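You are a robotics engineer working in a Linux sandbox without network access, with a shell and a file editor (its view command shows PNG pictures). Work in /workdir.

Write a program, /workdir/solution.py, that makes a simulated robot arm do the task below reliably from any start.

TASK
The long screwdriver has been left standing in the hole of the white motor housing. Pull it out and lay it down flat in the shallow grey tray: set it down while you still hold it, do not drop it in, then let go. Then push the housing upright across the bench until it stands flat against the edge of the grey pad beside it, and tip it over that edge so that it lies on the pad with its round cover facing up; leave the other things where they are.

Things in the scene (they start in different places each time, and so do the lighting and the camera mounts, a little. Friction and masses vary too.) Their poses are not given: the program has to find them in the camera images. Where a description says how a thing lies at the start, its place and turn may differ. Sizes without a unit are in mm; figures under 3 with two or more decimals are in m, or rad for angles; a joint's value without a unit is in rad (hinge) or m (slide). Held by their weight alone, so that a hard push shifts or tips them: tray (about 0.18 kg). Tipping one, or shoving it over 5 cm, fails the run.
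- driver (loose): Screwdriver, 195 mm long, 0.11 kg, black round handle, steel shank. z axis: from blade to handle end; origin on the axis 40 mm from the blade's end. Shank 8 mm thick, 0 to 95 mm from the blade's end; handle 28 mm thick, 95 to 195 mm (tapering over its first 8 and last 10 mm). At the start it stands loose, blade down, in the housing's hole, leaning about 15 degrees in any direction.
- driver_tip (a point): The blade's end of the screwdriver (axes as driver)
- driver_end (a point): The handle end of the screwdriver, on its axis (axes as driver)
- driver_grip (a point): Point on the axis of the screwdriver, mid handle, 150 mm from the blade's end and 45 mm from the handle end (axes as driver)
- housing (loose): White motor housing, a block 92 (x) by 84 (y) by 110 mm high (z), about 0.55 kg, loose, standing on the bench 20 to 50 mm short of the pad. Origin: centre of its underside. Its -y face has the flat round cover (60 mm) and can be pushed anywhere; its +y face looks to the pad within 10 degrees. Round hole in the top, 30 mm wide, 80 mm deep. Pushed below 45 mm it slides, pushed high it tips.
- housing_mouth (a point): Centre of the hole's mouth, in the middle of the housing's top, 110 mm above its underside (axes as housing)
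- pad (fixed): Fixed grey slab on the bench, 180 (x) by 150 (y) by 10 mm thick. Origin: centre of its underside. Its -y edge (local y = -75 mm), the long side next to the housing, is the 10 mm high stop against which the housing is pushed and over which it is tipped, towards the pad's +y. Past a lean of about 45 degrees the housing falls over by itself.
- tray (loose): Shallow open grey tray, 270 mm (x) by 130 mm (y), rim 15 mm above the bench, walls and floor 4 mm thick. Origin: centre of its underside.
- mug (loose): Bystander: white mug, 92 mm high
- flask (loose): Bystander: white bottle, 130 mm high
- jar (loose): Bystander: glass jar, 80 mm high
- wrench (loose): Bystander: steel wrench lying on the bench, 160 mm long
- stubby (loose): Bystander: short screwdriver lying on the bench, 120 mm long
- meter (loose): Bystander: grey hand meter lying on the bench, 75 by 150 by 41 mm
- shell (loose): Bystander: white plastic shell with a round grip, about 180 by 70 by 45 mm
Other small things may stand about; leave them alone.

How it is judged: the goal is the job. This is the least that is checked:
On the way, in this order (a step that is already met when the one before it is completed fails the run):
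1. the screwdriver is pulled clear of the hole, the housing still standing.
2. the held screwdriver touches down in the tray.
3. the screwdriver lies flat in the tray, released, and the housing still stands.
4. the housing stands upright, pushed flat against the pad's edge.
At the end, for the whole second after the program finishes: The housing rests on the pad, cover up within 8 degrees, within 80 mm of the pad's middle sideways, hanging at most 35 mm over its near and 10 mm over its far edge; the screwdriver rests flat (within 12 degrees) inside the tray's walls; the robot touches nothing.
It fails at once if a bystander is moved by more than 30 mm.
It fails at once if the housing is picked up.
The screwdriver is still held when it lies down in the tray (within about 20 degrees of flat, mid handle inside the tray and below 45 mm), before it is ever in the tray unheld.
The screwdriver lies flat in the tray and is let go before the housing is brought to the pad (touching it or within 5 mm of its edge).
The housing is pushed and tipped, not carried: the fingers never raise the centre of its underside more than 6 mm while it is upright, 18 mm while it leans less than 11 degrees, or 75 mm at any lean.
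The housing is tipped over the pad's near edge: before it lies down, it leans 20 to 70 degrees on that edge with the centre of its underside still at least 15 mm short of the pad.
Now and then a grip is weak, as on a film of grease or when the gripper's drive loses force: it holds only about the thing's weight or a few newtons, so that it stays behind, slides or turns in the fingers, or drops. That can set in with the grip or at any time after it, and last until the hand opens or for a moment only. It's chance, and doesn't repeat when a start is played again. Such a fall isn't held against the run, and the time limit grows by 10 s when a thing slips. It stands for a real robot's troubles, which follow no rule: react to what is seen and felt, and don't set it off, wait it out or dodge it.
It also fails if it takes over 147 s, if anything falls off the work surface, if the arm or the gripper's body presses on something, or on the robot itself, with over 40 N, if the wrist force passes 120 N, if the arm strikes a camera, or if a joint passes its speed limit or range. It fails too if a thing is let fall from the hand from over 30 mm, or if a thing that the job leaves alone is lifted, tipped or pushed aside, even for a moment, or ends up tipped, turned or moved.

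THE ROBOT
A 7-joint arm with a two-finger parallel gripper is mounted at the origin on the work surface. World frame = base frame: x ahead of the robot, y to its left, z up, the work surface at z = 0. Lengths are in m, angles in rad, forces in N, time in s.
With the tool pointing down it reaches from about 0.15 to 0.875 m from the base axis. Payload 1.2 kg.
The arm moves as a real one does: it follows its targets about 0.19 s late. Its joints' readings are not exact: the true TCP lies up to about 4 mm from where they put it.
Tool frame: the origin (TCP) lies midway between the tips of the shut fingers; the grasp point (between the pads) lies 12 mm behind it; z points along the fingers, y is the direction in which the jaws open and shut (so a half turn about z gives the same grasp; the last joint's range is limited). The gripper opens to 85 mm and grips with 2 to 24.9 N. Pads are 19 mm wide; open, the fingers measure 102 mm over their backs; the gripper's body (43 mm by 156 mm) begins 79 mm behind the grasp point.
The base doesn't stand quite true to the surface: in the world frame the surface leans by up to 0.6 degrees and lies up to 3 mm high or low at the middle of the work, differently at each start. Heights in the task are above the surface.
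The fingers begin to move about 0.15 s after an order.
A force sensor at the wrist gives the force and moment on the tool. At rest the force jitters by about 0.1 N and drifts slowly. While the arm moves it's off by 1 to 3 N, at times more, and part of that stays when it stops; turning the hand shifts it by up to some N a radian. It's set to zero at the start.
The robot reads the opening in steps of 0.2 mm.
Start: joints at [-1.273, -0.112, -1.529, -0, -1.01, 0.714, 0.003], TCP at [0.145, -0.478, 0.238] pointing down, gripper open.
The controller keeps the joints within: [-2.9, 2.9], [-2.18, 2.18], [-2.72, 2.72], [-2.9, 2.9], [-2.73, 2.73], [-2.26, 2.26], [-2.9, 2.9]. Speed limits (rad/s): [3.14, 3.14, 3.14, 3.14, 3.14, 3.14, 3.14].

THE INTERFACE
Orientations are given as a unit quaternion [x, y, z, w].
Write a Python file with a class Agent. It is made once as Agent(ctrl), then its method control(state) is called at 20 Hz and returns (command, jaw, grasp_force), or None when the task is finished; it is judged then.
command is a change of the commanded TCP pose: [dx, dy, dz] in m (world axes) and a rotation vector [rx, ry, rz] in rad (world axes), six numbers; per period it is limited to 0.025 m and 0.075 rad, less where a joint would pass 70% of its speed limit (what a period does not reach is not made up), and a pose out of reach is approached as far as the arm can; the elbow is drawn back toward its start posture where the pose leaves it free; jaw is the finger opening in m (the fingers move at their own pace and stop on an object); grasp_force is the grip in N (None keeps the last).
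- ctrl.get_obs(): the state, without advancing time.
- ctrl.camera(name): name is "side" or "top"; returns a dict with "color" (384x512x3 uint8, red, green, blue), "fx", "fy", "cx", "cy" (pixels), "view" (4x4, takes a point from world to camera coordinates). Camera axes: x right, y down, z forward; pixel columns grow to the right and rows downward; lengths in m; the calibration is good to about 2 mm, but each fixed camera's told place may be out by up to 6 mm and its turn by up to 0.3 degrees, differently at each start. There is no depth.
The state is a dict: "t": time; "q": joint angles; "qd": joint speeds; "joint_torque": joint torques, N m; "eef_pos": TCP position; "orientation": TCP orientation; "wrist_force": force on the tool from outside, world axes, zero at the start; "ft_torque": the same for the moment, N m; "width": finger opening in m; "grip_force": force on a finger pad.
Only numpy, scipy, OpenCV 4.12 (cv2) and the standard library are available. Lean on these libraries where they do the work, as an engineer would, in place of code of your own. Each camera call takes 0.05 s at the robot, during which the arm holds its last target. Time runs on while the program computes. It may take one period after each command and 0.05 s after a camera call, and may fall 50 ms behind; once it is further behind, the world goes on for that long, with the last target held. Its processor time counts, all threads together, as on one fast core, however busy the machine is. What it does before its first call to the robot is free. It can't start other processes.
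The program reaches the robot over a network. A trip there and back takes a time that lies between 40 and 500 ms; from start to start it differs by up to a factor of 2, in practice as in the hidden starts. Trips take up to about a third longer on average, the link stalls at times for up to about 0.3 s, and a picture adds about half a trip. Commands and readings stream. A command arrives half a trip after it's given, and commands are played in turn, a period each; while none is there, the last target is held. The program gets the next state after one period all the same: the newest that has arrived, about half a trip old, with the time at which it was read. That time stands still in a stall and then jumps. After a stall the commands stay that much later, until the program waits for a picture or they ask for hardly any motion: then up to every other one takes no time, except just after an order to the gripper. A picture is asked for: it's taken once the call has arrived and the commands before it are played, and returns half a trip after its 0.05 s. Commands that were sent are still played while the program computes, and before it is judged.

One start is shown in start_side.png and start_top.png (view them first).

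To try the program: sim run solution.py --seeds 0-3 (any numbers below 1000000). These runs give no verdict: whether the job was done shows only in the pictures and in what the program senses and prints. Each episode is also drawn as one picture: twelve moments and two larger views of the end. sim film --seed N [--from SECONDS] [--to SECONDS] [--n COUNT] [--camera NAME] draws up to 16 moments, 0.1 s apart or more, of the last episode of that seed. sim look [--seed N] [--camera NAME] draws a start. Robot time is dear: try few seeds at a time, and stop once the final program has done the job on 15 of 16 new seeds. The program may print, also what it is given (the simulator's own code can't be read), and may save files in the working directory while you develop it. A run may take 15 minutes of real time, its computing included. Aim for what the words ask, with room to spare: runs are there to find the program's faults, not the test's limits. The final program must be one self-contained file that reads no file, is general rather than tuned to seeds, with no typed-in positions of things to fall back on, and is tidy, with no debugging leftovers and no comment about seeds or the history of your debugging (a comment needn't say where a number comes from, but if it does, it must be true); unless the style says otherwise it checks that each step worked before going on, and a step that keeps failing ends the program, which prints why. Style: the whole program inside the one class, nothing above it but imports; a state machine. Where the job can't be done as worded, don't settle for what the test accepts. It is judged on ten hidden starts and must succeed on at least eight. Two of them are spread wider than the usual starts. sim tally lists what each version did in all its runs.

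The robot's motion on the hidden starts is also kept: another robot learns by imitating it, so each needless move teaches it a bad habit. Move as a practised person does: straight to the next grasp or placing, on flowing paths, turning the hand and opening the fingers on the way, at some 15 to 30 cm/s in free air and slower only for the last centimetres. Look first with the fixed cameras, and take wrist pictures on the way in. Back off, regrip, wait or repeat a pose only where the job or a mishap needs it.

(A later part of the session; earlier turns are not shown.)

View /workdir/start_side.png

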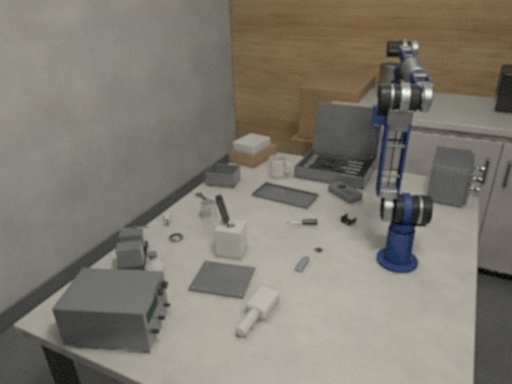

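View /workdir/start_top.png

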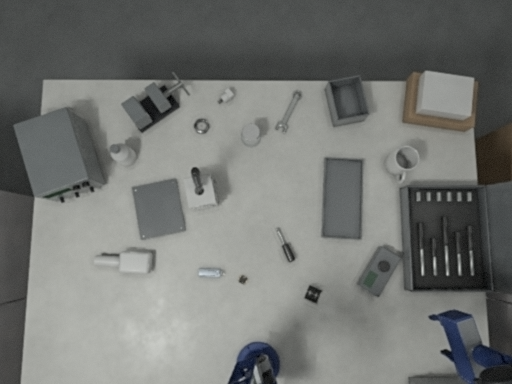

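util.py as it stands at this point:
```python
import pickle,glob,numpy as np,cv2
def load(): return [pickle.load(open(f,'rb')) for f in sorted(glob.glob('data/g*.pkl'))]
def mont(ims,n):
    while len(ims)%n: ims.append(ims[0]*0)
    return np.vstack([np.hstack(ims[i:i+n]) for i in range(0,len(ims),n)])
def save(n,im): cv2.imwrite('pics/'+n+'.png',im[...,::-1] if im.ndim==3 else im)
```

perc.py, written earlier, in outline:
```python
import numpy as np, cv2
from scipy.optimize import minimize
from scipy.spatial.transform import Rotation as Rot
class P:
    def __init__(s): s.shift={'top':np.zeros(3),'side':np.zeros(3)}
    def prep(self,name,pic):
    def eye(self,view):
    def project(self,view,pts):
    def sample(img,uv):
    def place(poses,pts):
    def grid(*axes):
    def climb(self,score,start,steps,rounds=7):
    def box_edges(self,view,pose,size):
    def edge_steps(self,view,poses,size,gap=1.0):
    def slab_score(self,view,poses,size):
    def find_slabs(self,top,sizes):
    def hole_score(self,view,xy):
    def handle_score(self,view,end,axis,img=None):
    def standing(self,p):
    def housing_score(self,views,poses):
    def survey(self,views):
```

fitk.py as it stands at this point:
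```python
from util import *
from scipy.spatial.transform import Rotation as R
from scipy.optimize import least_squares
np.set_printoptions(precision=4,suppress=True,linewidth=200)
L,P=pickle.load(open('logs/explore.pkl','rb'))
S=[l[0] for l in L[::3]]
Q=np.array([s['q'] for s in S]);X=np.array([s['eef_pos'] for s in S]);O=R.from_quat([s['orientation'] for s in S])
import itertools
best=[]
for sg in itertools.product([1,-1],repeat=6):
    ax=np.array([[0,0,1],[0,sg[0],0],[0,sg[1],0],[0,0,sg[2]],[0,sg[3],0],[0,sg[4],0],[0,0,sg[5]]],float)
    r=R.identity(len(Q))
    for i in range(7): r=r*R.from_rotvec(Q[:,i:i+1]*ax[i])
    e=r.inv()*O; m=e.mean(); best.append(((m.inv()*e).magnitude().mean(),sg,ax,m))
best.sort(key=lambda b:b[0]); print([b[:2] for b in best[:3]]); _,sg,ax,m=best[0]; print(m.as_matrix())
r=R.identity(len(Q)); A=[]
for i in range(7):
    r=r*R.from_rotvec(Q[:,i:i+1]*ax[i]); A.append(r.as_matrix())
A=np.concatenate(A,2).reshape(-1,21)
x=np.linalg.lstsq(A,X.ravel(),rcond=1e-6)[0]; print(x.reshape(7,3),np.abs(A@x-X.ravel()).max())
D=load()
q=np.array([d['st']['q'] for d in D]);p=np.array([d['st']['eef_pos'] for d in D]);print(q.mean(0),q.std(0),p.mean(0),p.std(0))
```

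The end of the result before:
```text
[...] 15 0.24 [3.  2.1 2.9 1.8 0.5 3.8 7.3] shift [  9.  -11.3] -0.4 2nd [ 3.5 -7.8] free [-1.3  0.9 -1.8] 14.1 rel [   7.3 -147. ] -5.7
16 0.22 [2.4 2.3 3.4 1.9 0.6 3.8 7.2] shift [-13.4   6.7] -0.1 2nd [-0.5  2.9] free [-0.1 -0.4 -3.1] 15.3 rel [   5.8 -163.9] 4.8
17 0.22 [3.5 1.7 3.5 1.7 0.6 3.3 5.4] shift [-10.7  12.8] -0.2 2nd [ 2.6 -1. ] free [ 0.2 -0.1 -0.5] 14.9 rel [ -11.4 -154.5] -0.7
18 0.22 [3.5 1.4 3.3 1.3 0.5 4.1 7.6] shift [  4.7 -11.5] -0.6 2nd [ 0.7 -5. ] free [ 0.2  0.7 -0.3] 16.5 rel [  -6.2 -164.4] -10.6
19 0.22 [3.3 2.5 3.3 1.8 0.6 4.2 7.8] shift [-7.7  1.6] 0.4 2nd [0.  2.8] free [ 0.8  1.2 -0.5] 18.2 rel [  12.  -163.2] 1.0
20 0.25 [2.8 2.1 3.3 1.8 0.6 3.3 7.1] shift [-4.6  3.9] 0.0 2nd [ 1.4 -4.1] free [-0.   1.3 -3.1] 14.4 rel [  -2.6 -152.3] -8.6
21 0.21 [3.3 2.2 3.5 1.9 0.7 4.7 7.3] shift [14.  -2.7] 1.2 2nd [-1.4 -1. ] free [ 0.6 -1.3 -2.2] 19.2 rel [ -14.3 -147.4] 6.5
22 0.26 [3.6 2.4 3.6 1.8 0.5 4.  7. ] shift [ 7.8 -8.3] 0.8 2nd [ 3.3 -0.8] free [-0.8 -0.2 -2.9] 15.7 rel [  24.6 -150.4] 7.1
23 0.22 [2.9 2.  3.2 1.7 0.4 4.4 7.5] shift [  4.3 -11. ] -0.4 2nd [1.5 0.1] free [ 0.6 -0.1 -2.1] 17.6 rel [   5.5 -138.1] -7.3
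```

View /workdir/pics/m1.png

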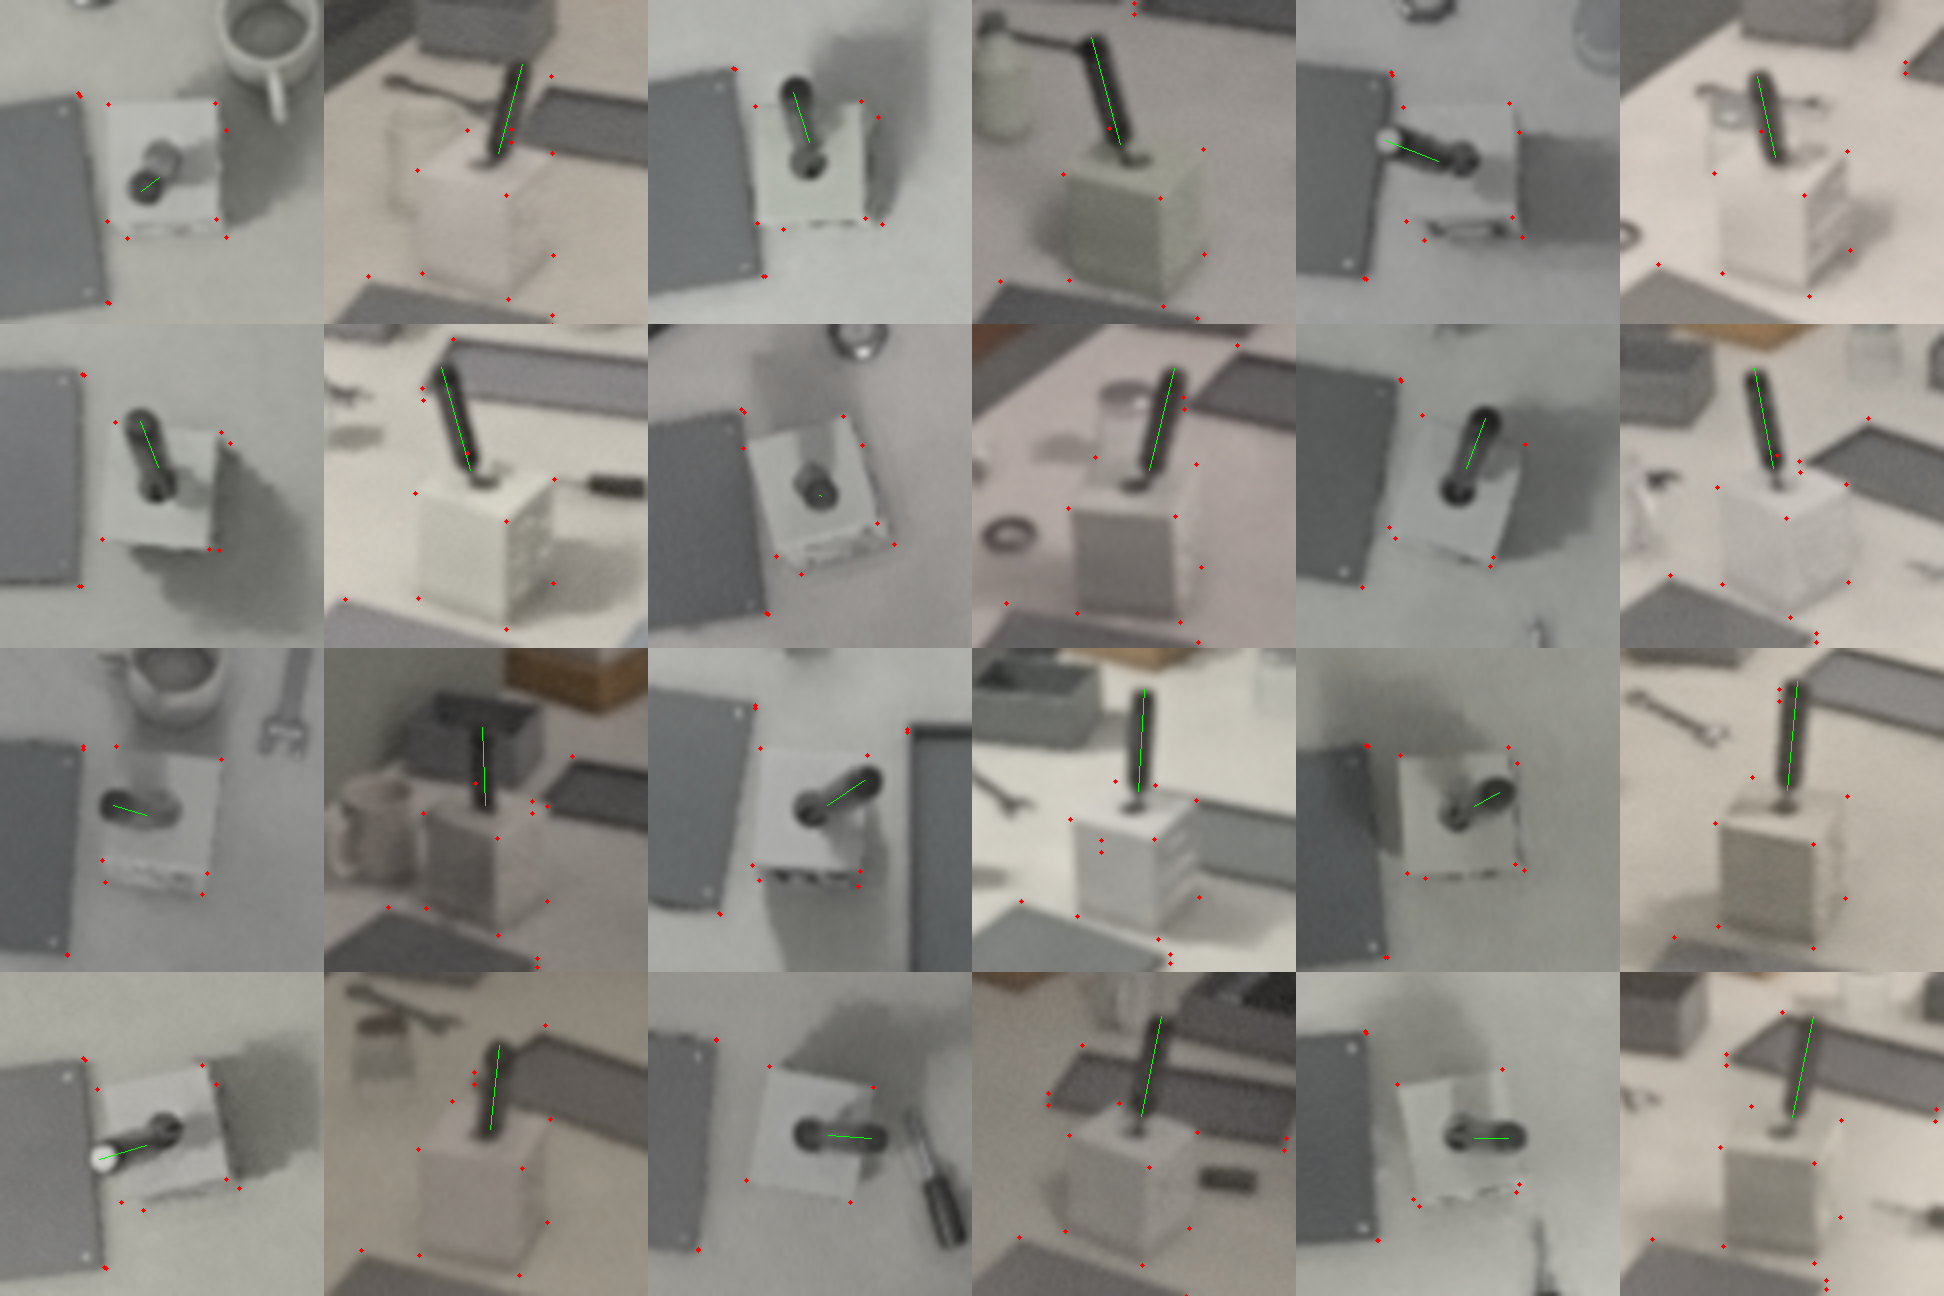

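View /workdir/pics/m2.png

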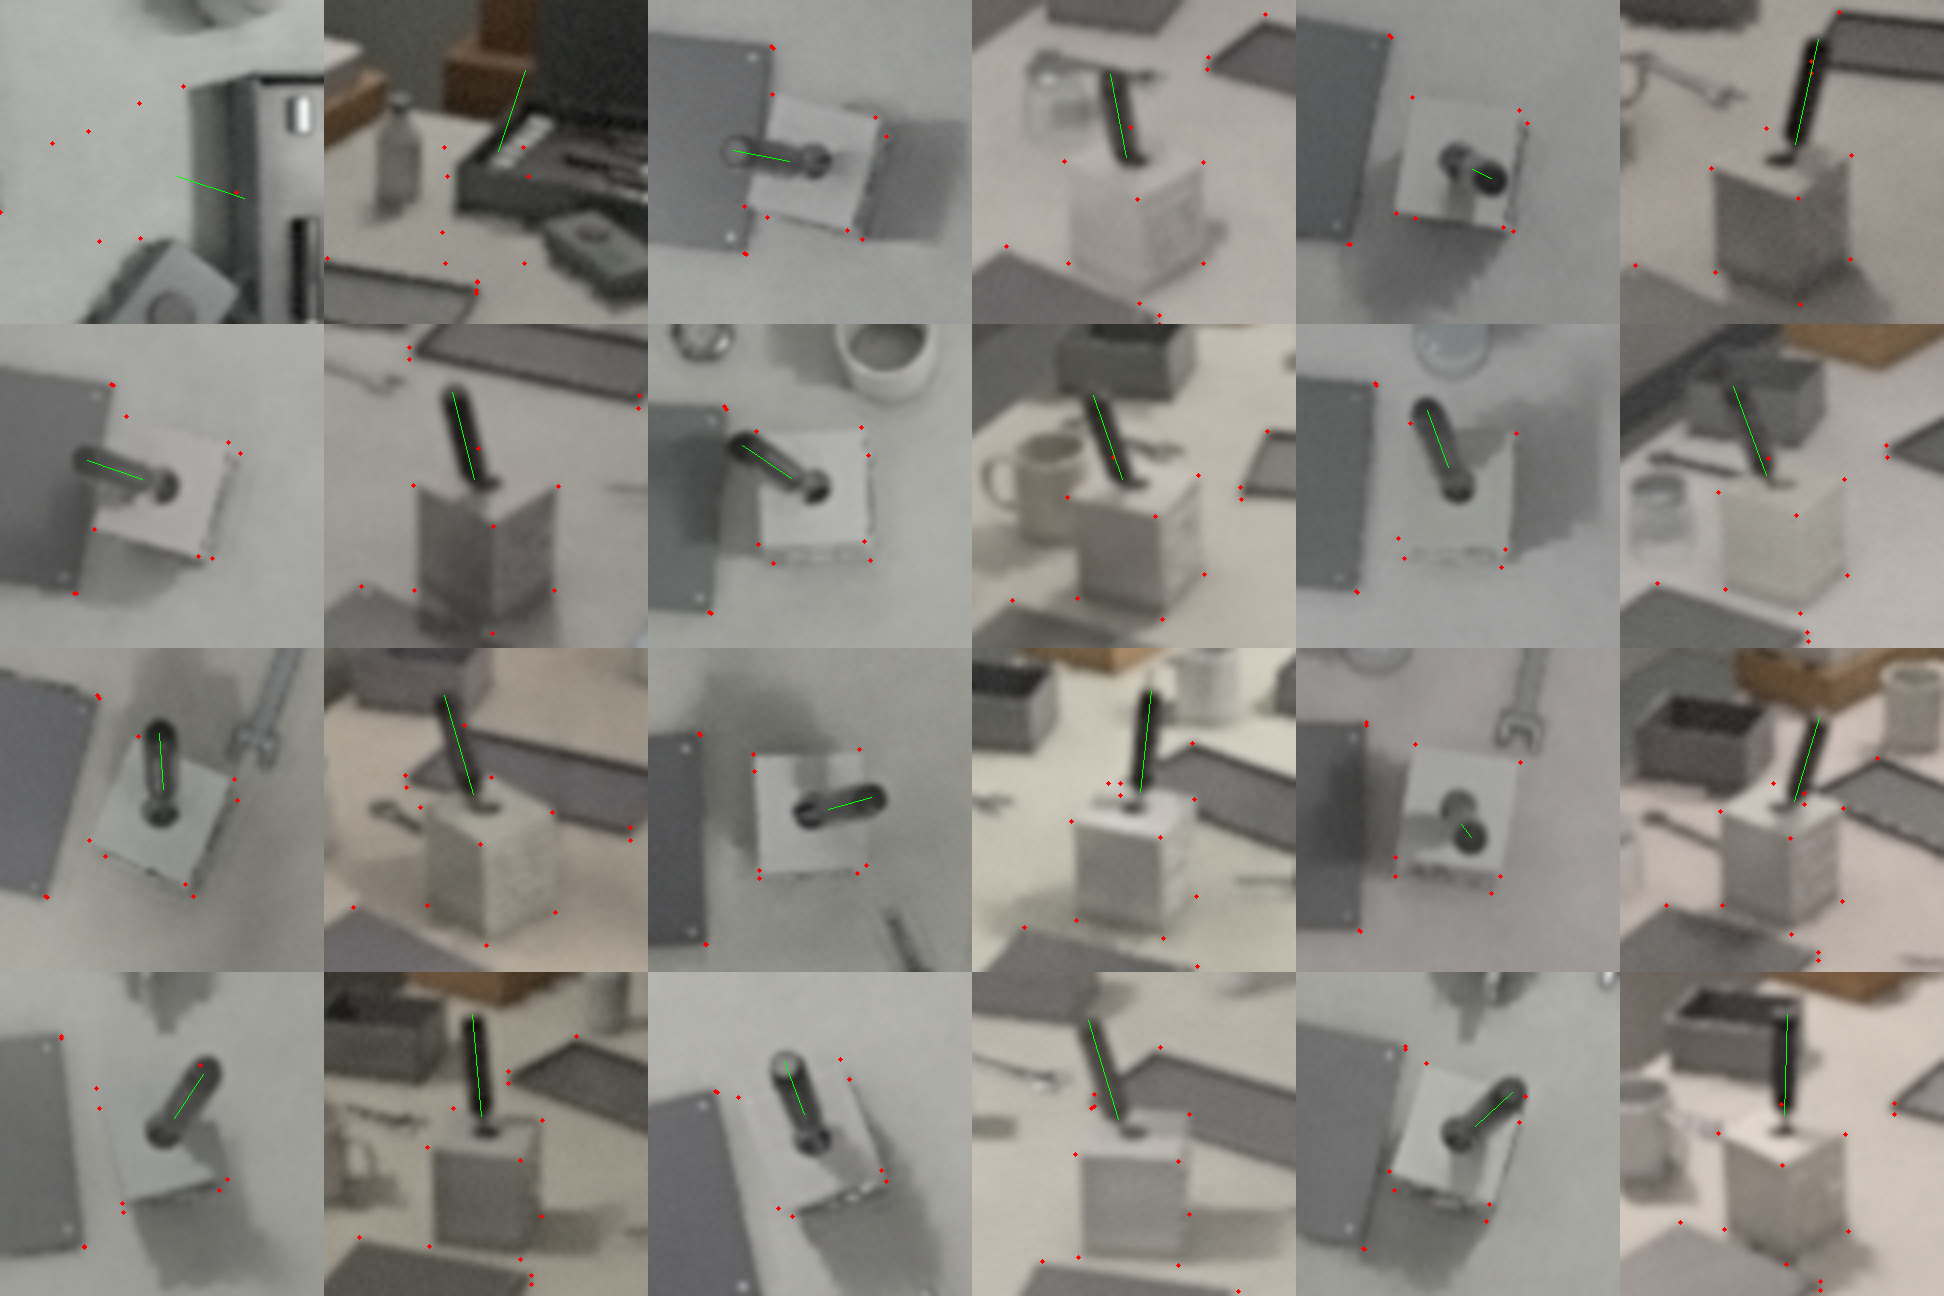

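```bash
cd /workdir; cat > t2.py <<'E'
from util import *; from perc import *
L,PP=pickle.load(open('logs/explore.pkl','rb'))
p=P(); ims=[]
for k,n in((0,'top'),(1,'top'),(4,'top'),(3,'side')):
    st=PP[k][0]; v=p.prep(n,PP[k][1 if n=='top' else 2]); R=Rot.from_quat(st['orientation'])
    a=np.arange(-.11,.11,.0005); z=np.arange(.03,-.19,-.0005)
    g=p.grid(z,a); pts=np.c_[0*g[:,0],g[:,1],g[:,0]] if k!=4 else np.c_[g[:,1],0*g[:,0],g[:,0]]
    uv=p.project(v,R.apply(pts)+st['eef_pos']).reshape(len(z),len(a),2).astype(np.float32)
    im=cv2.remap(v['color'],uv,None,cv2.INTER_CUBIC)
    b=np.clip(cv2.remap(v['blue'],uv,None,cv2.INTER_CUBIC)*400+30,0,255).astype(np.uint8)[...,None].repeat(3,2)
    for i in (im,b):
        i[20::40,20::40]=(255,0,0);i[21::40,20::40]=(255,0,0);i[20::40,21::40]=(255,0,0); cv2.circle(i,(220,60),3,(0,255,0),-1); ims.append(i)
save('m1',mont(ims,4))
E
python3 t2.py
```

View /workdir/pics/m1.png

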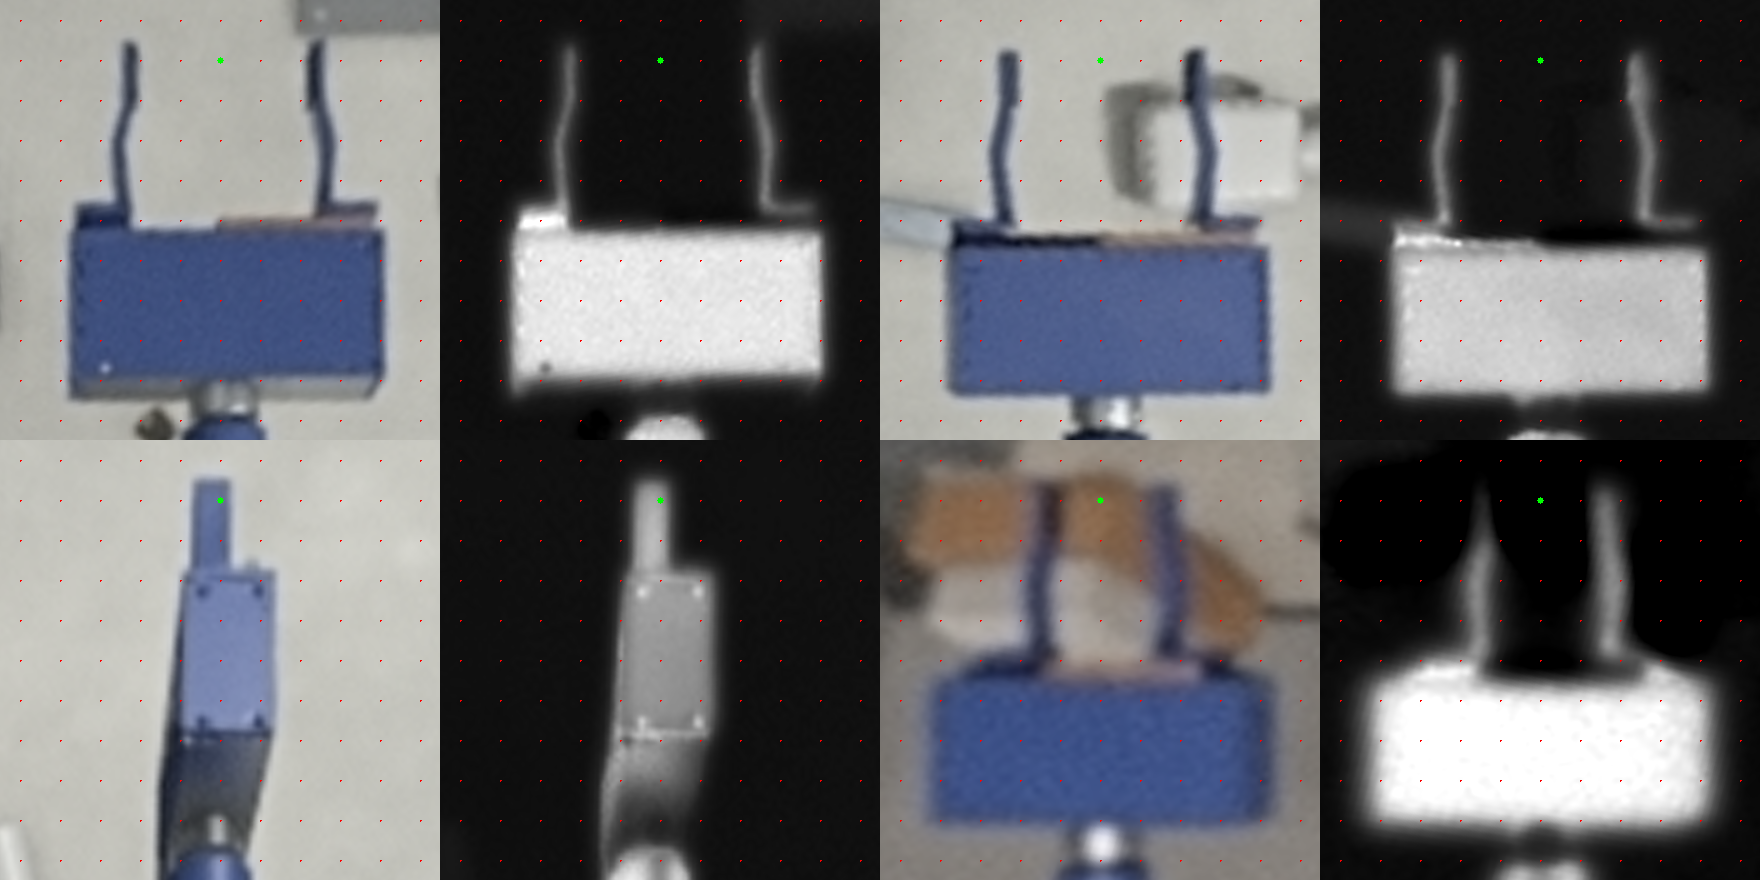

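```bash
cd /workdir; cat > solution.py <<'E'
import cv2
import numpy as np
from scipy.ndimage import convolve1d
from scipy.spatial.transform import Rotation, Slerp


class Agent:
    """Lays the screwdriver in the tray, then pushes the housing to the pad and tips it onto it.

    Each state is a generator that yields one command per period and returns the next state.
    Things are located in the top camera's idea of the world; `to_arm` takes that to the arm's.
    A pose on the bench is (x, y, yaw); the screwdriver is (blade end, unit axis toward the handle).
    """

    PERIOD = 0.05
    UP = np.array([0.0, 0.0, 1.0])

    PAD = np.array([0.180, 0.150, 0.010])
    TRAY = np.array([0.270, 0.130, 0.015])
    TRAY_WALL = 0.004
    HOUSING = np.array([0.092, 0.084, 0.110])
    HOLE_DEPTH = 0.080
    HOLE_PLAY = 0.011            # hole radius less shank radius
    LENGTH = 0.195
    HANDLE_RADIUS = 0.014
    PAD_HALF_WIDTH = 0.0095      # of a finger pad

    GRIP_AT = 0.128              # from the blade's end
    GRIP_DEPTH = 0.011           # screwdriver's axis behind the fingertips
    GRIP_ANGLE = np.radians(60)  # between fingers and screwdriver
    GRIP_FORCE = 24.9
    BLADE_DIP = np.radians(7)    # the blade meets the tray just before the handle
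    PUSH_TILT = np.radians(15)
    PUSH_SPREAD = 0.052
    PUSH_HEIGHT = 0.032
    TIP_HEIGHT = 0.090
    CLEAR_HEIGHT = 0.145         # fingertips above the tallest bystander

    FAST, BRISK, SLOW, CREEP = 0.28, 0.16, 0.06, 0.018
    TURN_RATE = 1.1
    MAX_TRIES = 4

    def __init__(self, ctrl):
        cv2.setNumThreads(1)
        self.ctrl = ctrl
        self.obs = None
        self.jaw = 0.085
        self.shift = {"top": np.zeros(3), "side": np.zeros(3)}
        self.to_arm = np.zeros(3)
        self.forces = []
        self.tries = {}
        self.machine = self.run()

    # ---------------------------------------------------------------- state machine

    def control(self, state):
        self.obs = state
        self.forces = self.forces[-7:] + [np.array(state["wrist_force"])]
        step = next(self.machine, None)
        return None if step is None else (step, self.jaw, self.GRIP_FORCE)

    def run(self):
        self.sync()
        state = self.survey
        while state is not None:
            name = state.__name__
            self.tries[name] = self.tries.get(name, 0) + 1
            if self.tries[name] > self.MAX_TRIES:
                self.say(f"giving up: '{name}' did not get the job on in {self.MAX_TRIES} tries")
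                return
            self.say(name)
            state = yield from state()

    def say(self, text):
        print(f"{self.obs['t']:6.2f} s  {text}")

    def survey(self):
        """Finds the tray, the pad, the housing and the screwdriver in it."""
        self.empty = views = [self.look("top"), self.look("side")]
        if not self.find_scene(views):
            self.say("tray, pad, housing and screwdriver were not all found")
            yield from self.hold(0.1)
            return self.survey
        return self.grasp_standing

    def grasp_standing(self):
        """Takes the handle from the side, correcting the last centimetres by a look at the hand."""
        tip, axis = self.driver
        heading = self.unit(np.cross(self.UP, tip))
        across = self.unit(heading - axis * (heading @ axis))
        fingers = across * np.sin(self.GRIP_ANGLE) - axis * np.cos(self.GRIP_ANGLE)
        rot = self.frame(np.cross(across, axis), fingers)
        grip = tip + axis * self.GRIP_AT + fingers * self.GRIP_DEPTH
        self.jaw = 0.07
        near = grip + self.to_arm - fingers * 0.045
        yield from self.move([(near - fingers * 0.06, rot, self.FAST), (near, rot, self.BRISK)])
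        yield from self.hold(0.2)
        view = self.look("top")
        self.sync()
        offset = self.hand_offset(view)
        if offset is not None:
            self.to_arm = -offset
        yield from self.move([(grip + self.to_arm, rot, 0.1)], blend=0.3)
        self.held = (np.array([0, 0, -self.GRIP_DEPTH]) - rot.inv().apply(axis) * self.GRIP_AT,
                     rot.inv().apply(axis))
        if not (yield from self.close()):
            return None
        lift = self.unit(axis + self.UP) * (self.HOLE_DEPTH + self.LENGTH - self.GRIP_AT + 0.01)
        self.way_out = [(self.pos + lift * 0.15, rot, 0.08), (self.pos + lift, rot, 0.22)]
        return self.carry

    def carry(self):
        """Lifts the screwdriver clear and turns it level on the way to above the tray."""
        pos, rot = self.laying_pose()
        hover = np.r_[pos[:2], 0.15]
        over = hover + 0.15 * (self.way_out[-1][0] - hover) * [1, 1, 0] + self.UP * 0.06
        if (yield from self.move(self.way_out + [(over, rot, self.FAST), (hover, rot, self.BRISK)], self.lost)):
            return None
        yield from self.hold(0.2)
        view = self.look("side")
        self.sync()
        return self.lay

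    def lay(self):
        pos, rot = self.laying_pose()
        yield from self.move([(pos + self.UP * 0.012, rot, 0.2)], blend=0.4)
        touched = yield from self.feel(-self.UP, 0.03, 5.0)
        print("touch", touched, self.obs["eef_pos"] - pos)
        return self.release

    def release(self):
        self.jaw = self.PUSH_SPREAD
        yield from self.hold(0.35)
        view = self.look("side")
        return self.push

    def push(self):
        ahead = self.direction(self.pad[2] + np.pi / 2)
        side = np.cross(ahead, self.UP)
        rot = self.frame(side, ahead * np.sin(self.PUSH_TILT) - self.UP * np.cos(self.PUSH_TILT))
        centre = np.r_[self.housing[:2], 0] + self.to_arm
        edge = np.r_[self.pad[:2], 0] + self.to_arm - ahead * self.PAD[1] / 2
        gap = (edge - centre) @ ahead - self.HOUSING[1] / 2
        back = centre - ahead * (self.HOUSING[1] / 2 + self.PAD_HALF_WIDTH) + self.UP * self.PUSH_HEIGHT
        start = back - ahead * 0.018
        high = self.UP * (self.CLEAR_HEIGHT - self.PUSH_HEIGHT)
        yield from self.move([
            (self.pos + self.UP * 0.04, self.rot, self.BRISK),
            (np.r_[self.pos[:2] + 0.25 * (start - self.pos)[:2], self.CLEAR_HEIGHT], None, self.FAST),
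            (start - ahead * 0.02 + high, rot, self.FAST),
            (start + self.UP * 0.02, rot, 0.2),
            (start, rot, self.SLOW),
            (back + ahead * (gap - 0.008), rot, 0.045)], blend=0.4)
        touched = yield from self.feel(ahead, 0.025, 7.0)
        print("push", touched, gap, (self.obs["eef_pos"] - back) @ ahead)
        self.face = np.array(self.obs["eef_pos"])
        return self.tip

    def tip(self):
        ahead = self.direction(self.pad[2] + np.pi / 2)
        rot = self.rot
        pivot = np.r_[self.face[:2], self.PAD[2]] + ahead * self.HOUSING[1]
        arm = self.UP * (self.TIP_HEIGHT - self.PAD[2]) - ahead * self.HOUSING[1]
        hinge = np.cross(self.UP, ahead)
        path = [(self.face - ahead * 0.010, rot, self.SLOW),
                (pivot + arm - ahead * 0.010, rot, 0.14), (pivot + arm, rot, self.SLOW)]
        path += [(pivot + Rotation.from_rotvec(hinge * a).apply(arm), rot, 0.07)
                 for a in np.radians(np.arange(5, 61, 5))]
        path.append((path[-1][0] + self.UP * 0.05 - ahead * 0.02, rot, self.BRISK))
        yield from self.move(path, blend=0.3)
        yield from self.hold(0.2)
        self.look("side")
        self.look("top")
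        return None

    # ---------------------------------------------------------------- planning

    def laying_pose(self):
        """The hand's pose that puts the held screwdriver in the middle of the tray."""
        tip, axis = self.held
        outward = self.direction(self.tray[2])
        outward *= np.sign(outward[:2] @ self.tray[:2])
        goal = self.UP * np.sin(self.BLADE_DIP) - outward * np.cos(self.BLADE_DIP)
        rot = Rotation.align_vectors([goal, np.cross(self.UP, outward)], [axis, [0, 1, 0]])[0]
        blade = np.r_[self.tray[:2], self.TRAY_WALL + 0.002] + outward * self.LENGTH / 2
        return blade + self.to_arm - rot.apply(tip), rot

    # ---------------------------------------------------------------- motion

    def sync(self):
        """Takes the pose of the arm at rest as the commanded one."""
        self.pos = np.array(self.obs["eef_pos"], float)
        self.rot = Rotation.from_quat(self.obs["orientation"])

    def step_to(self, pos, rot):
        step = np.r_[pos - self.pos, (rot * self.rot.inv()).as_rotvec()]
        self.pos, self.rot = pos, rot
        return step

    def hold(self, seconds):
        for _ in range(round(seconds / self.PERIOD)):
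            yield np.zeros(6)

    def move(self, legs, stop=None, blend=0.5):
        """Flows through legs of (position, orientation or None, speed); True if `stop` ended it."""
        points, times, rots, rot_times = [self.pos], [0.0], [self.rot], [0.0]
        for pos, rot, speed in legs:
            times.append(times[-1] + max(np.linalg.norm(pos - points[-1]) / speed, 1e-3))
            points.append(pos)
            if rot is not None:
                spent = times[-1] - rot_times[-1]
                stretch = max(1.0, (rot * rots[-1].inv()).magnitude() / self.TURN_RATE / spent)
                times = [t + max(t - rot_times[-1], 0) * (stretch - 1) for t in times]
                rots.append(rot)
                rot_times.append(times[-1])
        window = np.hanning(2 * round(blend / self.PERIOD / 2) + 3)[1:-1]
        lead = len(window) // 2
        clock = np.clip(np.arange(1 - lead, times[-1] / self.PERIOD + lead + 1) * self.PERIOD, 0, times[-1])
        quats = Slerp(rot_times, Rotation.concatenate(rots))(clock).as_quat()
        quats[1:] *= np.cumprod(np.sign((quats[1:] * quats[:-1]).sum(1)))[:, None]
        track = np.column_stack([np.interp(clock, times, c) for c in np.transpose(points)] + [quats])
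        for pose in convolve1d(track, window / window.sum(), axis=0, mode="nearest"):
            if stop and stop():
                return True
            yield self.step_to(pose[:3], Rotation.from_quat(pose[3:]))
        return False

    def feel(self, direction, reach, force):
        """Creeps along `direction` until something pushes back with `force`; True if it did."""
        free = np.median(self.forces, axis=0)
        for i in range(round(reach / self.CREEP / self.PERIOD) + 12):
            if (free - np.mean(self.forces[-2:], axis=0)) @ direction > force:
                return True
            moving = i * self.CREEP * self.PERIOD < reach
            yield self.step_to(self.pos + direction * self.CREEP * self.PERIOD * moving, self.rot)
        return False

    def close(self):
        """Shuts the fingers; True once they press firmly on something as thick as the handle."""
        self.jaw = 0.0
        for _ in range(40):
            yield np.zeros(6)
            if self.lost():
                return False
            if self.obs["width"] < 0.034 and self.obs["grip_force"] > 0.6 * self.GRIP_FORCE:
                return True
        return False

    def lost(self):
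        return self.obs["width"] < 0.02

    # ---------------------------------------------------------------- geometry

    @staticmethod
    def unit(v):
        return v / (np.linalg.norm(v, axis=-1, keepdims=True) + 1e-12)

    @staticmethod
    def direction(yaw):
        return np.stack([np.cos(yaw), np.sin(yaw), np.zeros_like(yaw)], -1)

    @staticmethod
    def frame(jaw_axis, fingers):
        return Rotation.from_matrix(np.column_stack([np.cross(jaw_axis, fingers), jaw_axis, fingers]))

    @staticmethod
    def grid(*axes):
        return np.stack(np.meshgrid(*axes, indexing="ij"), -1).reshape(-1, len(axes))

    @staticmethod
    def place(poses, points):
        """Takes a thing's own points to the world, once for each pose."""
        c, s = np.cos(poses[:, 2:3]), np.sin(poses[:, 2:3])
        x, y, z = points.reshape(-1, 3).T
        world = np.stack([poses[:, :1] + c * x - s * y, poses[:, 1:2] + s * x + c * y, 0 * c + z], -1)
        return world.reshape(len(poses), *points.shape)

    def standing(self, mouths, bearings):
        """The screwdriver in the hole at `mouths`, fallen against its rim toward `bearings`."""
        out = self.direction(bearings)
        floor = np.c_[mouths, np.full(len(mouths), self.HOUSING[2] - self.HOLE_DEPTH)]
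        return floor - out * self.HOLE_PLAY, self.unit(out * 2 * self.HOLE_PLAY + self.UP * self.HOLE_DEPTH)

    # ---------------------------------------------------------------- pictures

    def look(self, name):
        view = dict(self.ctrl.camera(name), name=name)
        self.obs = self.ctrl.get_obs()
        rgb = view["color"].astype(np.float32)
        grey = (rgb[..., 0] + rgb[..., 1] + rgb[..., 2]) / 3
        view["shade"] = np.log(cv2.GaussianBlur(grey, (0, 0), 0.6) + 10)
        view["blue"] = 1.5 * (rgb[..., 2] - grey) / (grey + 20)
        return view

    def eye(self, view):
        return self.shift[view["name"]] - view["view"][:3, :3].T @ view["view"][:3, 3]

    def project(self, view, points):
        local = (points - self.eye(view)) @ view["view"][:3, :3].T
        return local[..., :2] / local[..., 2:] * [view["fx"], view["fy"]] + [view["cx"], view["cy"]]

    @staticmethod
    def sample(image, pixels):
        where = pixels.astype(np.float32).reshape(len(pixels), -1, 2)
        values = cv2.remap(image, where, None, cv2.INTER_LINEAR, borderMode=cv2.BORDER_REPLICATE)
        return values.reshape(pixels.shape[:-1])

    def shade(self, view, points):
        return self.sample(view["shade"], self.project(view, points))

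    def climb(self, score, starts, steps, rounds=5):
        """Refines the best of `starts` on a shrinking grid; `score` rates many rows at once."""
        best = starts[score(starts).argmax()]
        offsets = self.grid(*[[0, -1, 1]] * len(best)) * steps
        for _ in range(rounds):
            scores = score(best + offsets)
            best = best + offsets[scores.argmax()]
            offsets = offsets * 0.7
        return best, scores.max()

    def box_edges(self, view, pose, size, base):
        """The edges of a box that the camera sees, and which of them form its outline."""
        centre = self.UP * (base + size[2] / 2)
        eye = Rotation.from_euler("z", -pose[2]).apply(self.eye(view) - [*pose[:2], 0]) - centre
        edges, outline = [], []
        for along, a, b in self.grid(range(3), [-1, 1], [-1, 1]):
            i, j = (along + 1) % 3, (along + 2) % 3
            faces = int(a * eye[i] > size[i] / 2) + int(b * eye[j] > size[j] / 2)
            if faces:
                edges.append(centre + np.roll([[-1, a, b], [1, a, b]], along, axis=1) * size / 2)
                outline.append(faces == 1)
        return np.array(edges), np.array(outline)

    def edge_steps(self, view, poses, size, base=0.0):
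        """How much brighter it gets, going outward across a box's edges, at points along them."""
        edges, outline = self.box_edges(view, poses.mean(0), size, base)
        ends = self.project(view, self.place(poses, edges))
        run = ends[:, :, 1] - ends[:, :, 0]
        normal = self.unit(run)[..., ::-1] * [1, -1]
        normal *= np.sign(((ends.mean(2) - ends.mean((1, 2))[:, None]) * normal).sum(-1))[..., None]
        points = ends[:, :, :1] + run[:, :, None] * np.linspace(0.08, 0.92, 12)[:, None]
        outer, inner = (self.sample(view["shade"], points + s * normal[:, :, None]) for s in (1, -1))
        return outer - inner, np.linalg.norm(run, axis=-1), outline

    def slab_score(self, view, poses, size):
        steps, lengths, outline = self.edge_steps(view, poses, size)
        return np.average(np.tanh(steps / 0.4).mean(2)[:, outline], axis=1, weights=lengths[:, outline])

    def block_score(self, view, poses, size, base=0.0):
        """Rates a white block, whose edges may be either lighter or darker than what is behind."""
        steps, lengths, _ = self.edge_steps(view, poses, size, base)
        return (np.abs(np.tanh(steps / 0.08).mean(2)) * np.minimum(lengths / 30, 1)).sum(1)

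    def hole_score(self, view, mouths):
        ring = self.direction(np.arange(16) * np.pi / 8)
        centres = np.c_[mouths, np.full(len(mouths), self.HOUSING[2])][:, None]
        return np.tanh((self.shade(view, centres + 0.019 * ring) - self.shade(view, centres + 0.011 * ring)) / 0.3).mean(1)

    def housing_score(self, view, poses):
        return self.hole_score(view, poses[:, :2]) + 0.4 * self.block_score(view, poses, self.HOUSING)

    def handle_score(self, view, tips, axes):
        """Rates how well the handle's outline parts dark from light."""
        ends = tips + axes * self.LENGTH
        ray = self.unit(ends - self.eye(view))
        side = self.unit(np.cross(axes, ray))
        along = np.cross(ray, side)
        facing = np.abs((axes * ray).sum(1))[:, None]
        spine = ends[:, None] - axes[:, None] * np.linspace(0.012, 0.088, 7)[:, None]
        pair = side[:, None] * np.array([[-0.005], [0.005]])
        flank = np.maximum(np.sqrt(1 - np.minimum(facing[:, 0], 1) ** 2), 0.35)
        parts = [(spine + side[:, None] * self.HANDLE_RADIUS, side, flank),
                 (spine - side[:, None] * self.HANDLE_RADIUS, -side, flank),
                 ((ends - axes * 0.002 + along * 0.012 * facing)[:, None] + pair, along, 0.4),
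                 ((ends - axes * 0.096 - along * 0.012 * facing)[:, None] + pair, -along, 0.2)]
        total = 0
        for rim, out, weight in parts:
            reach = out[:, None] * 0.004
            total = total + weight * np.tanh((self.shade(view, rim + reach) - self.shade(view, rim - reach)) / 0.4).mean(1)
        return total

    # ---------------------------------------------------------------- finding things

    def slab_candidates(self, top, size):
        """Poses of plain dark rectangles of `size` within the arm's reach, best first."""
        cell, middle = 0.005, np.array([0.55, 0.0])
        ticks = np.arange(-0.6, 0.6, cell)
        bench = self.shade(top, self.grid(ticks + middle[0], ticks + middle[1], [size[2]]).reshape(len(ticks), -1, 3))
        half, mid, hits = np.round(size[:2] / 2 / cell).astype(int), len(ticks) / 2, []
        for yaw in range(-45, 45, 5):
            turn = cv2.getRotationMatrix2D((mid, mid), -yaw, 1)
            image = cv2.warpAffine(bench, turn, bench.shape, borderMode=cv2.BORDER_REPLICATE)
            gx, gy = (np.tanh((np.roll(image, -2, k) - np.roll(image, 2, k)) / 0.2) for k in (0, 1))
            for quarter, (hx, hy) in ((0, half), (90, half[::-1])):
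                ex, ey = cv2.blur(gx, (2 * hy - 3, 1)), cv2.blur(gy, (1, 2 * hx - 3))
                sides = np.array([np.roll(ex, -hx, 0), -np.roll(ex, hx, 0), np.roll(ey, -hy, 1), -np.roll(ey, hy, 1)])
                score = sides.sum(0) + sides.min(0) - 2 * cv2.blur(np.abs(gx) + np.abs(gy), (2 * hy - 9, 2 * hx - 9))
                for _ in range(3):
                    _, value, _, at = cv2.minMaxLoc(score)
                    cv2.circle(score, at, 30, -9, -1)
                    col, row = cv2.invertAffineTransform(turn) @ [*at, 1]
                    hits.append((value, *(middle + (np.array([row, col]) - mid) * cell), np.radians(yaw + quarter)))
        poses = []
        for _, *pose in sorted(hits, reverse=True):
            if len(poses) < 3 and all(np.hypot(*(p - pose)[:2]) > 0.1 for p in poses):
                poses.append(self.climb(lambda p: self.slab_score(top, p, size), np.array([pose]), [0.003, 0.003, 0.025], 6)[0])
        return poses

    def find_scene(self, views):
        """The pad is the slab beside which a handle stands in a hole, in both views."""
        top, side = views
        self.tray = self.slab_candidates(top, self.TRAY)[0]
        if self.slab_score(top, self.tray[None], self.TRAY)[0] < 0.3:
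            return False
        nudges = self.grid(*[np.arange(-0.028, 0.029, 0.004)] * 2, [0])
        beside = self.grid(np.arange(-0.09, 0.091, 0.006), np.arange(-0.21, -0.115, 0.006), [0])
        for pad in self.slab_candidates(top, self.PAD):
            if np.hypot(*(pad - self.tray)[:2]) < 0.13:
                continue
            seen, _ = self.climb(lambda p: self.slab_score(side, p, self.PAD), pad + nudges, [0.002, 0.002, 0.01])
            self.shift["side"][:2] += (pad - seen)[:2]
            mouth, bearing, score = self.find_standing(views, self.place(pad[None], np.vstack([beside, -beside]))[0, :, :2])
            if score > 2.0:
                if (pad[:2] - mouth) @ self.direction(pad[2] + np.pi / 2)[:2] < 0:
                    pad[2] += np.pi
                self.pad = pad
                self.fit_housing(views, mouth, bearing)
                return True
            self.shift["side"][:] = 0
        return False

    def standing_score(self, view, rows):
        return self.handle_score(view, *self.standing(rows[:, :2], rows[:, -1]))

    def find_standing(self, views, mouths):
        """The best fit of a screwdriver standing in a hole at one of `mouths`."""
        def score(rows):
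            return sum(self.standing_score(v, rows) + self.hole_score(v, rows[:, :2]) for v in views)

        mouths = mouths[np.argsort(-self.hole_score(views[0], mouths))[:150]]
        rows = np.c_[np.repeat(mouths, 16, 0), np.tile(np.arange(16) * np.pi / 8, len(mouths))]
        fits = [self.climb(score, rows[i, None], [0.002, 0.002, 0.12], 4) for i in np.argsort(-score(rows))[:4]]
        best, value = max(fits, key=lambda fit: fit[1])
        return best[:2], best[2], value

    def fit_housing(self, views, mouth, bearing):
        """Fits housing and screwdriver together, bringing the side view into line with the top."""
        def score(view, mouths, angles):
            count = max(len(mouths), len(angles))
            rows = np.c_[np.broadcast_to(mouths, (count, 2)), np.broadcast_to(angles, (count, 2))]
            return self.standing_score(view, rows) + self.housing_score(view, rows[:, :3])

        rows = self.grid(*[np.arange(-0.006, 0.007, 0.003)] * 2, np.arange(-0.3, 0.31, 0.05)) + [*mouth, self.pad[2]]
        angles = np.array([rows[sum(self.block_score(v, rows, self.HOUSING) for v in views).argmax(), 2], bearing])
        for _ in range(2):
            mouth, seen = (self.climb(lambda m: score(v, m, angles[None]), mouth[None], 0.0015)[0] for v in views)
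            self.shift["side"][:2] += mouth - seen
            angles, _ = self.climb(lambda a: sum(score(v, mouth[None], a) for v in views), angles[None], [0.03, 0.06])
        self.housing = np.r_[mouth, angles[0]]
        self.driver = tuple(v[0] for v in self.standing(mouth[None], angles[1:]))

    def hand_offset(self, view):
        """How far the blue gripper is seen from where the joints put it; None if it isn't seen."""
        zoom, slack, half = 3, 10, self.obs["width"] / 2
        body = self.grid([-0.0215, 0.0215], [-0.078, 0.078], [-0.163, -0.091])
        parts = [self.grid([-0.0095, 0.0095], [s * (half + 0.003), s * (half + 0.008)], [-0.091, 0]) for s in (-1, 1)]
        parts = [(p, 0.6) for p in parts] + [(body, 1.0)]
        if self.rot.inv().apply(self.eye(view) - self.pos)[2] < -0.163:
            parts.append((body[::2], 0.0))
        pixels = [self.project(view, self.pos + self.rot.apply(p)) for p, _ in parts]
        low, high = np.vstack(pixels).min(0) - 4, np.vstack(pixels).max(0) + 4
        size = ((high - low) * zoom).astype(int)
        model = np.zeros(size[::-1], np.float32)
        for corners, (_, value) in zip(pixels, parts):
            cv2.fillConvexPoly(model, cv2.convexHull(np.int32((corners - low) * zoom * 16)), value, shift=4)
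        cols, rows = (np.arange(n + 2 * slack * zoom) / zoom - slack + a for n, a in zip(size, low))
        seen = self.sample(np.clip(view["blue"], 0, 0.3), np.stack(np.meshgrid(cols, rows), -1))
        match = cv2.matchTemplate(seen, cv2.GaussianBlur(model, (0, 0), zoom), cv2.TM_CCOEFF_NORMED)
        _, value, _, at = cv2.minMaxLoc(match)
        print("hand", view["name"], value)
        if value < 0.7:
            return None
        centre = self.pos + self.rot.apply(body.mean(0))
        depth = (centre - self.eye(view)) @ view["view"][2, :3]
        offset = (np.array(at) / zoom - slack) / [view["fx"], view["fy"]] * depth @ view["view"][:2, :3]
        if view["name"] == "top":
            ray = centre - self.eye(view)
            offset -= ray * offset[2] / ray[2]
        return offset
E
cat > dbg.txt <<'E'


_Base = Agent
class Agent(_Base):
    def __init__(s, c):
        super().__init__(c); s._log=[]; s._pics=[]; s._ev=[]
    def look(s, name):
        v=super().look(name)
        s._pics.append((len(s._log),name,{k:v[k] for k in ('color','fx','fy','cx','cy','view')},s.obs,{k:getattr(s,k,None) for k in ('held',)},{k:x.copy() for k,x in s.shift.items()}))
        return v
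    def say(s,t):
        s._ev.append((len(s._log),t)); super().say(t)
    def control(s, st):
        import pickle,os,time,traceback
        try: o=super().control(st)
        except Exception: traceback.print_exc(); print(traceback.format_exc()); o=None
        s._log.append((st,s.pos.copy(),s.rot.as_quat(),s.jaw))
        if o is None:
            n='logs/r%d_%d.pkl'%(time.time()%100000,os.getpid())
            pickle.dump(dict(log=s._log,pics=s._pics,ev=s._ev,**{k:getattr(s,k,None) for k in('pad','tray','housing','driver','to_arm','held')}),open(n,'wb'))
            print(n,'to_arm',np.round(s.to_arm*1e3,1))
        return o
E
cat > go.sh <<'E'
#!/bin/bash
cat solution.py dbg.txt $2 > trial.py; sim run trial.py --seeds $1
E
chmod +x go.sh
cat > t3.py <<'E'
from util import *; from solution import *; import time
np.set_printoptions(precision=1,suppress=True,linewidth=200)
class C:
    def __init__(s,d): s.d=d
    def camera(s,n): return s.d[n][0]
    def get_obs(s): return s.d['st']
for k,d in enumerate(load()):
    a=Agent(C(d)); t=time.process_time(); V=[a.look('top'),a.look('side')]; ok=a.find_scene(V); t=time.process_time()-t
    rel=Rotation.from_euler('z',-a.pad[2]).apply(np.r_[a.housing[:2]-a.pad[:2],0])
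    print(k,ok,'%.2f'%t,a.shift['side']*1e3,rel*1e3,np.degrees([a.housing[2]-a.pad[2],a.pad[2],a.tray[2]]),a.housing[:2]*1e3,a.tray[:2]*1e3)
L,PP=pickle.load(open('logs/explore.pkl','rb'))
for st,t,s in PP:
    a=Agent(C(dict(st=st,top=[t],side=[s]))); V=[a.look('top'),a.look('side')]; a.sync(); 
    for v in V: o=a.hand_offset(v); print(o if o is None else o*1e3)
E
python3 t3.py
```

```text
0 True 0.26 [10.1 -3.1  0. ] [   1.1 -145.7    0. ] [-8.4  8.8 10.8] [607.9 121.4] [ 589.9 -179.4]
1 True 0.25 [0.3 2.6 0. ] [ -12.7 -142.6    0. ] [-6.9  8.5  7. ] [503.2 198.8] [ 616.3 -316.9]
2 True 0.24 [-2.1 -5.4  0. ] [   1.1 -155.     0. ] [ 8.6 -5.2  4. ] [621.8 148.8] [ 573.8 -312. ]
3 True 0.25 [ 2.3 -1.3  0. ] [ -10.4 -150.4    0. ] [-7.4  1.7 13.1] [449.9 130.3] [ 569.3 -274.4]
4 True 0.26 [-3.9 -7.4  0. ] [  -7.5 -141.3    0. ] [10.9  8.9  4. ] [617.9 210. ] [ 624.2 -160.5]
5 True 0.17 [-3.3 -3.   0. ] [  -7.2 -139.9    0. ] [ -6.8 -10.9 -12.1] [522.5  -0.5] [ 468.5 -250. ]
6 True 0.18 [-5.9  5.5  0. ] [  17.9 -146.8    0. ] [-1.8 -3.4  8.2] [676.  -26.6] [ 614.5 -312. ]
7 True 0.18 [-5.6 -3.6  0. ] [  -6.7 -140.     0. ] [ 5.3 -7.5  1.4] [557.6   6. ] [ 510.7 -141.2]
8 True 0.19 [2.8 2.6 0. ] [  14.1 -156.3    0. ] [-2.9  7.4 -2.3] [507.6 134.9] [ 568.8 -285. ]
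9 True 0.19 [ 13.  -21.1   0. ] [   4.8 -148.2    0. ] [ 5.9  5.6 -6.4] [526.3 171.9] [ 531.2 -108.7]
10 True 0.18 [  4.1 -13.7   0. ] [  14.7 -158.3    0. ] [-6.3 -3.4  8. ] [444.4 -52.4] [ 504.4 -326.1]
11 True 0.18 [-11.8  -4.2   0. ] [ -14.6 -150.5    0. ] [ 4.4  3.4 -3.8] [505.7  14.9] [ 585.2 -329.5]
12 True 0.21 [-5.9 -9.2  0. ] [ -16.5 -140.7    0. ] [-0.4 -5.6  4.8] [611.3  97.7] [ 580.  -195.2]
13 True 0.25 [9.3 1.4 0. ] [ -14.9 -135.5    0. ] [-5.7 -7.5 -2.7] [565.6 155.7] [ 553.8 -269.5]
14 True 0.17 [-4.8  1.8  0. ] [ -10.1 -163.5    0. ] [ 0.6 -9.3 12.9] [489.8 132.7] [ 525.5 -308.8]
15 True 0.17 [  9.  -10.5   0. ] [   7.9 -146.5    0. ] [-5.9 -8.2  5. ] [454.4 157.1] [ 603. -263.]
16 True 0.17 [-13.4   7.3   0. ] [   5.3 -164.6    0. ] [ 4.4 -4.1 13.6] [620.6  85.6] [ 491.5 -196.6]
17 True 0.17 [-10.6  12.7   0. ] [ -11.6 -155.4    0. ] [ -1.2  -4.  -12.7] [638.2   7.4] [ 529.4 -319.1]
18 True 0.17 [  4.6 -11.5   0. ] [  -6.9 -164.6    0. ] [-10.6 -12.5   0.1] [564.8  75.9] [ 631.5 -160.5]
19 True 0.18 [-7.5  2.7  0. ] [  12.2 -162.9    0. ] [  0.8   1.7 -13.2] [522.9 -16.8] [ 503.7 -260.5]
20 True 0.17 [-4.2  3.2  0. ] [  -2.5 -152.3    0. ] [ -8.6  -1.2 -13.8] [628.4 -61.2] [ 571.8 -302. ]
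21 True 0.18 [20.8 -6.7  0. ] [  -7.7 -152.7    0. ] [  5.7   5.4 -13.1] [573.9  -7.9] [ 551.7 -341.2]
22 True 0.18 [ 7.6 -8.   0. ] [  24.9 -149.8    0. ] [ 6.8 12.6 -5.6] [514.5  91.1] [ 526.8 -157.1]
23 True 0.19 [  3.7 -10.5   0. ] [   4.7 -138.6    0. ] [ -6.9 -10.1  -3.6] [616.7   7.7] [ 492.9 -319.9]
hand top 0.9341586828231812
[-2.3  0.8  0. ]
hand side 0.8565581440925598
[-7.6  0.5 -7.5]
hand top 0.9537865519523621
[-0.8  2.5  0. ]
hand side 0.7854776978492737
[-9.8 -0.5 -7.7]
hand top 0.7886315584182739
[8.8 1.4 0. ]
hand side 0.8881624937057495
[-0.3  3.4 -6.2]
hand top 0.7352852821350098
[ 6.1 -3.   0. ]
hand side 0.9410466551780701
[-1.5  0.4 -2. ]
hand top 0.5841468572616577
None
hand side 0.8403820395469666
[-3.6 -0.6 -2.2]
```

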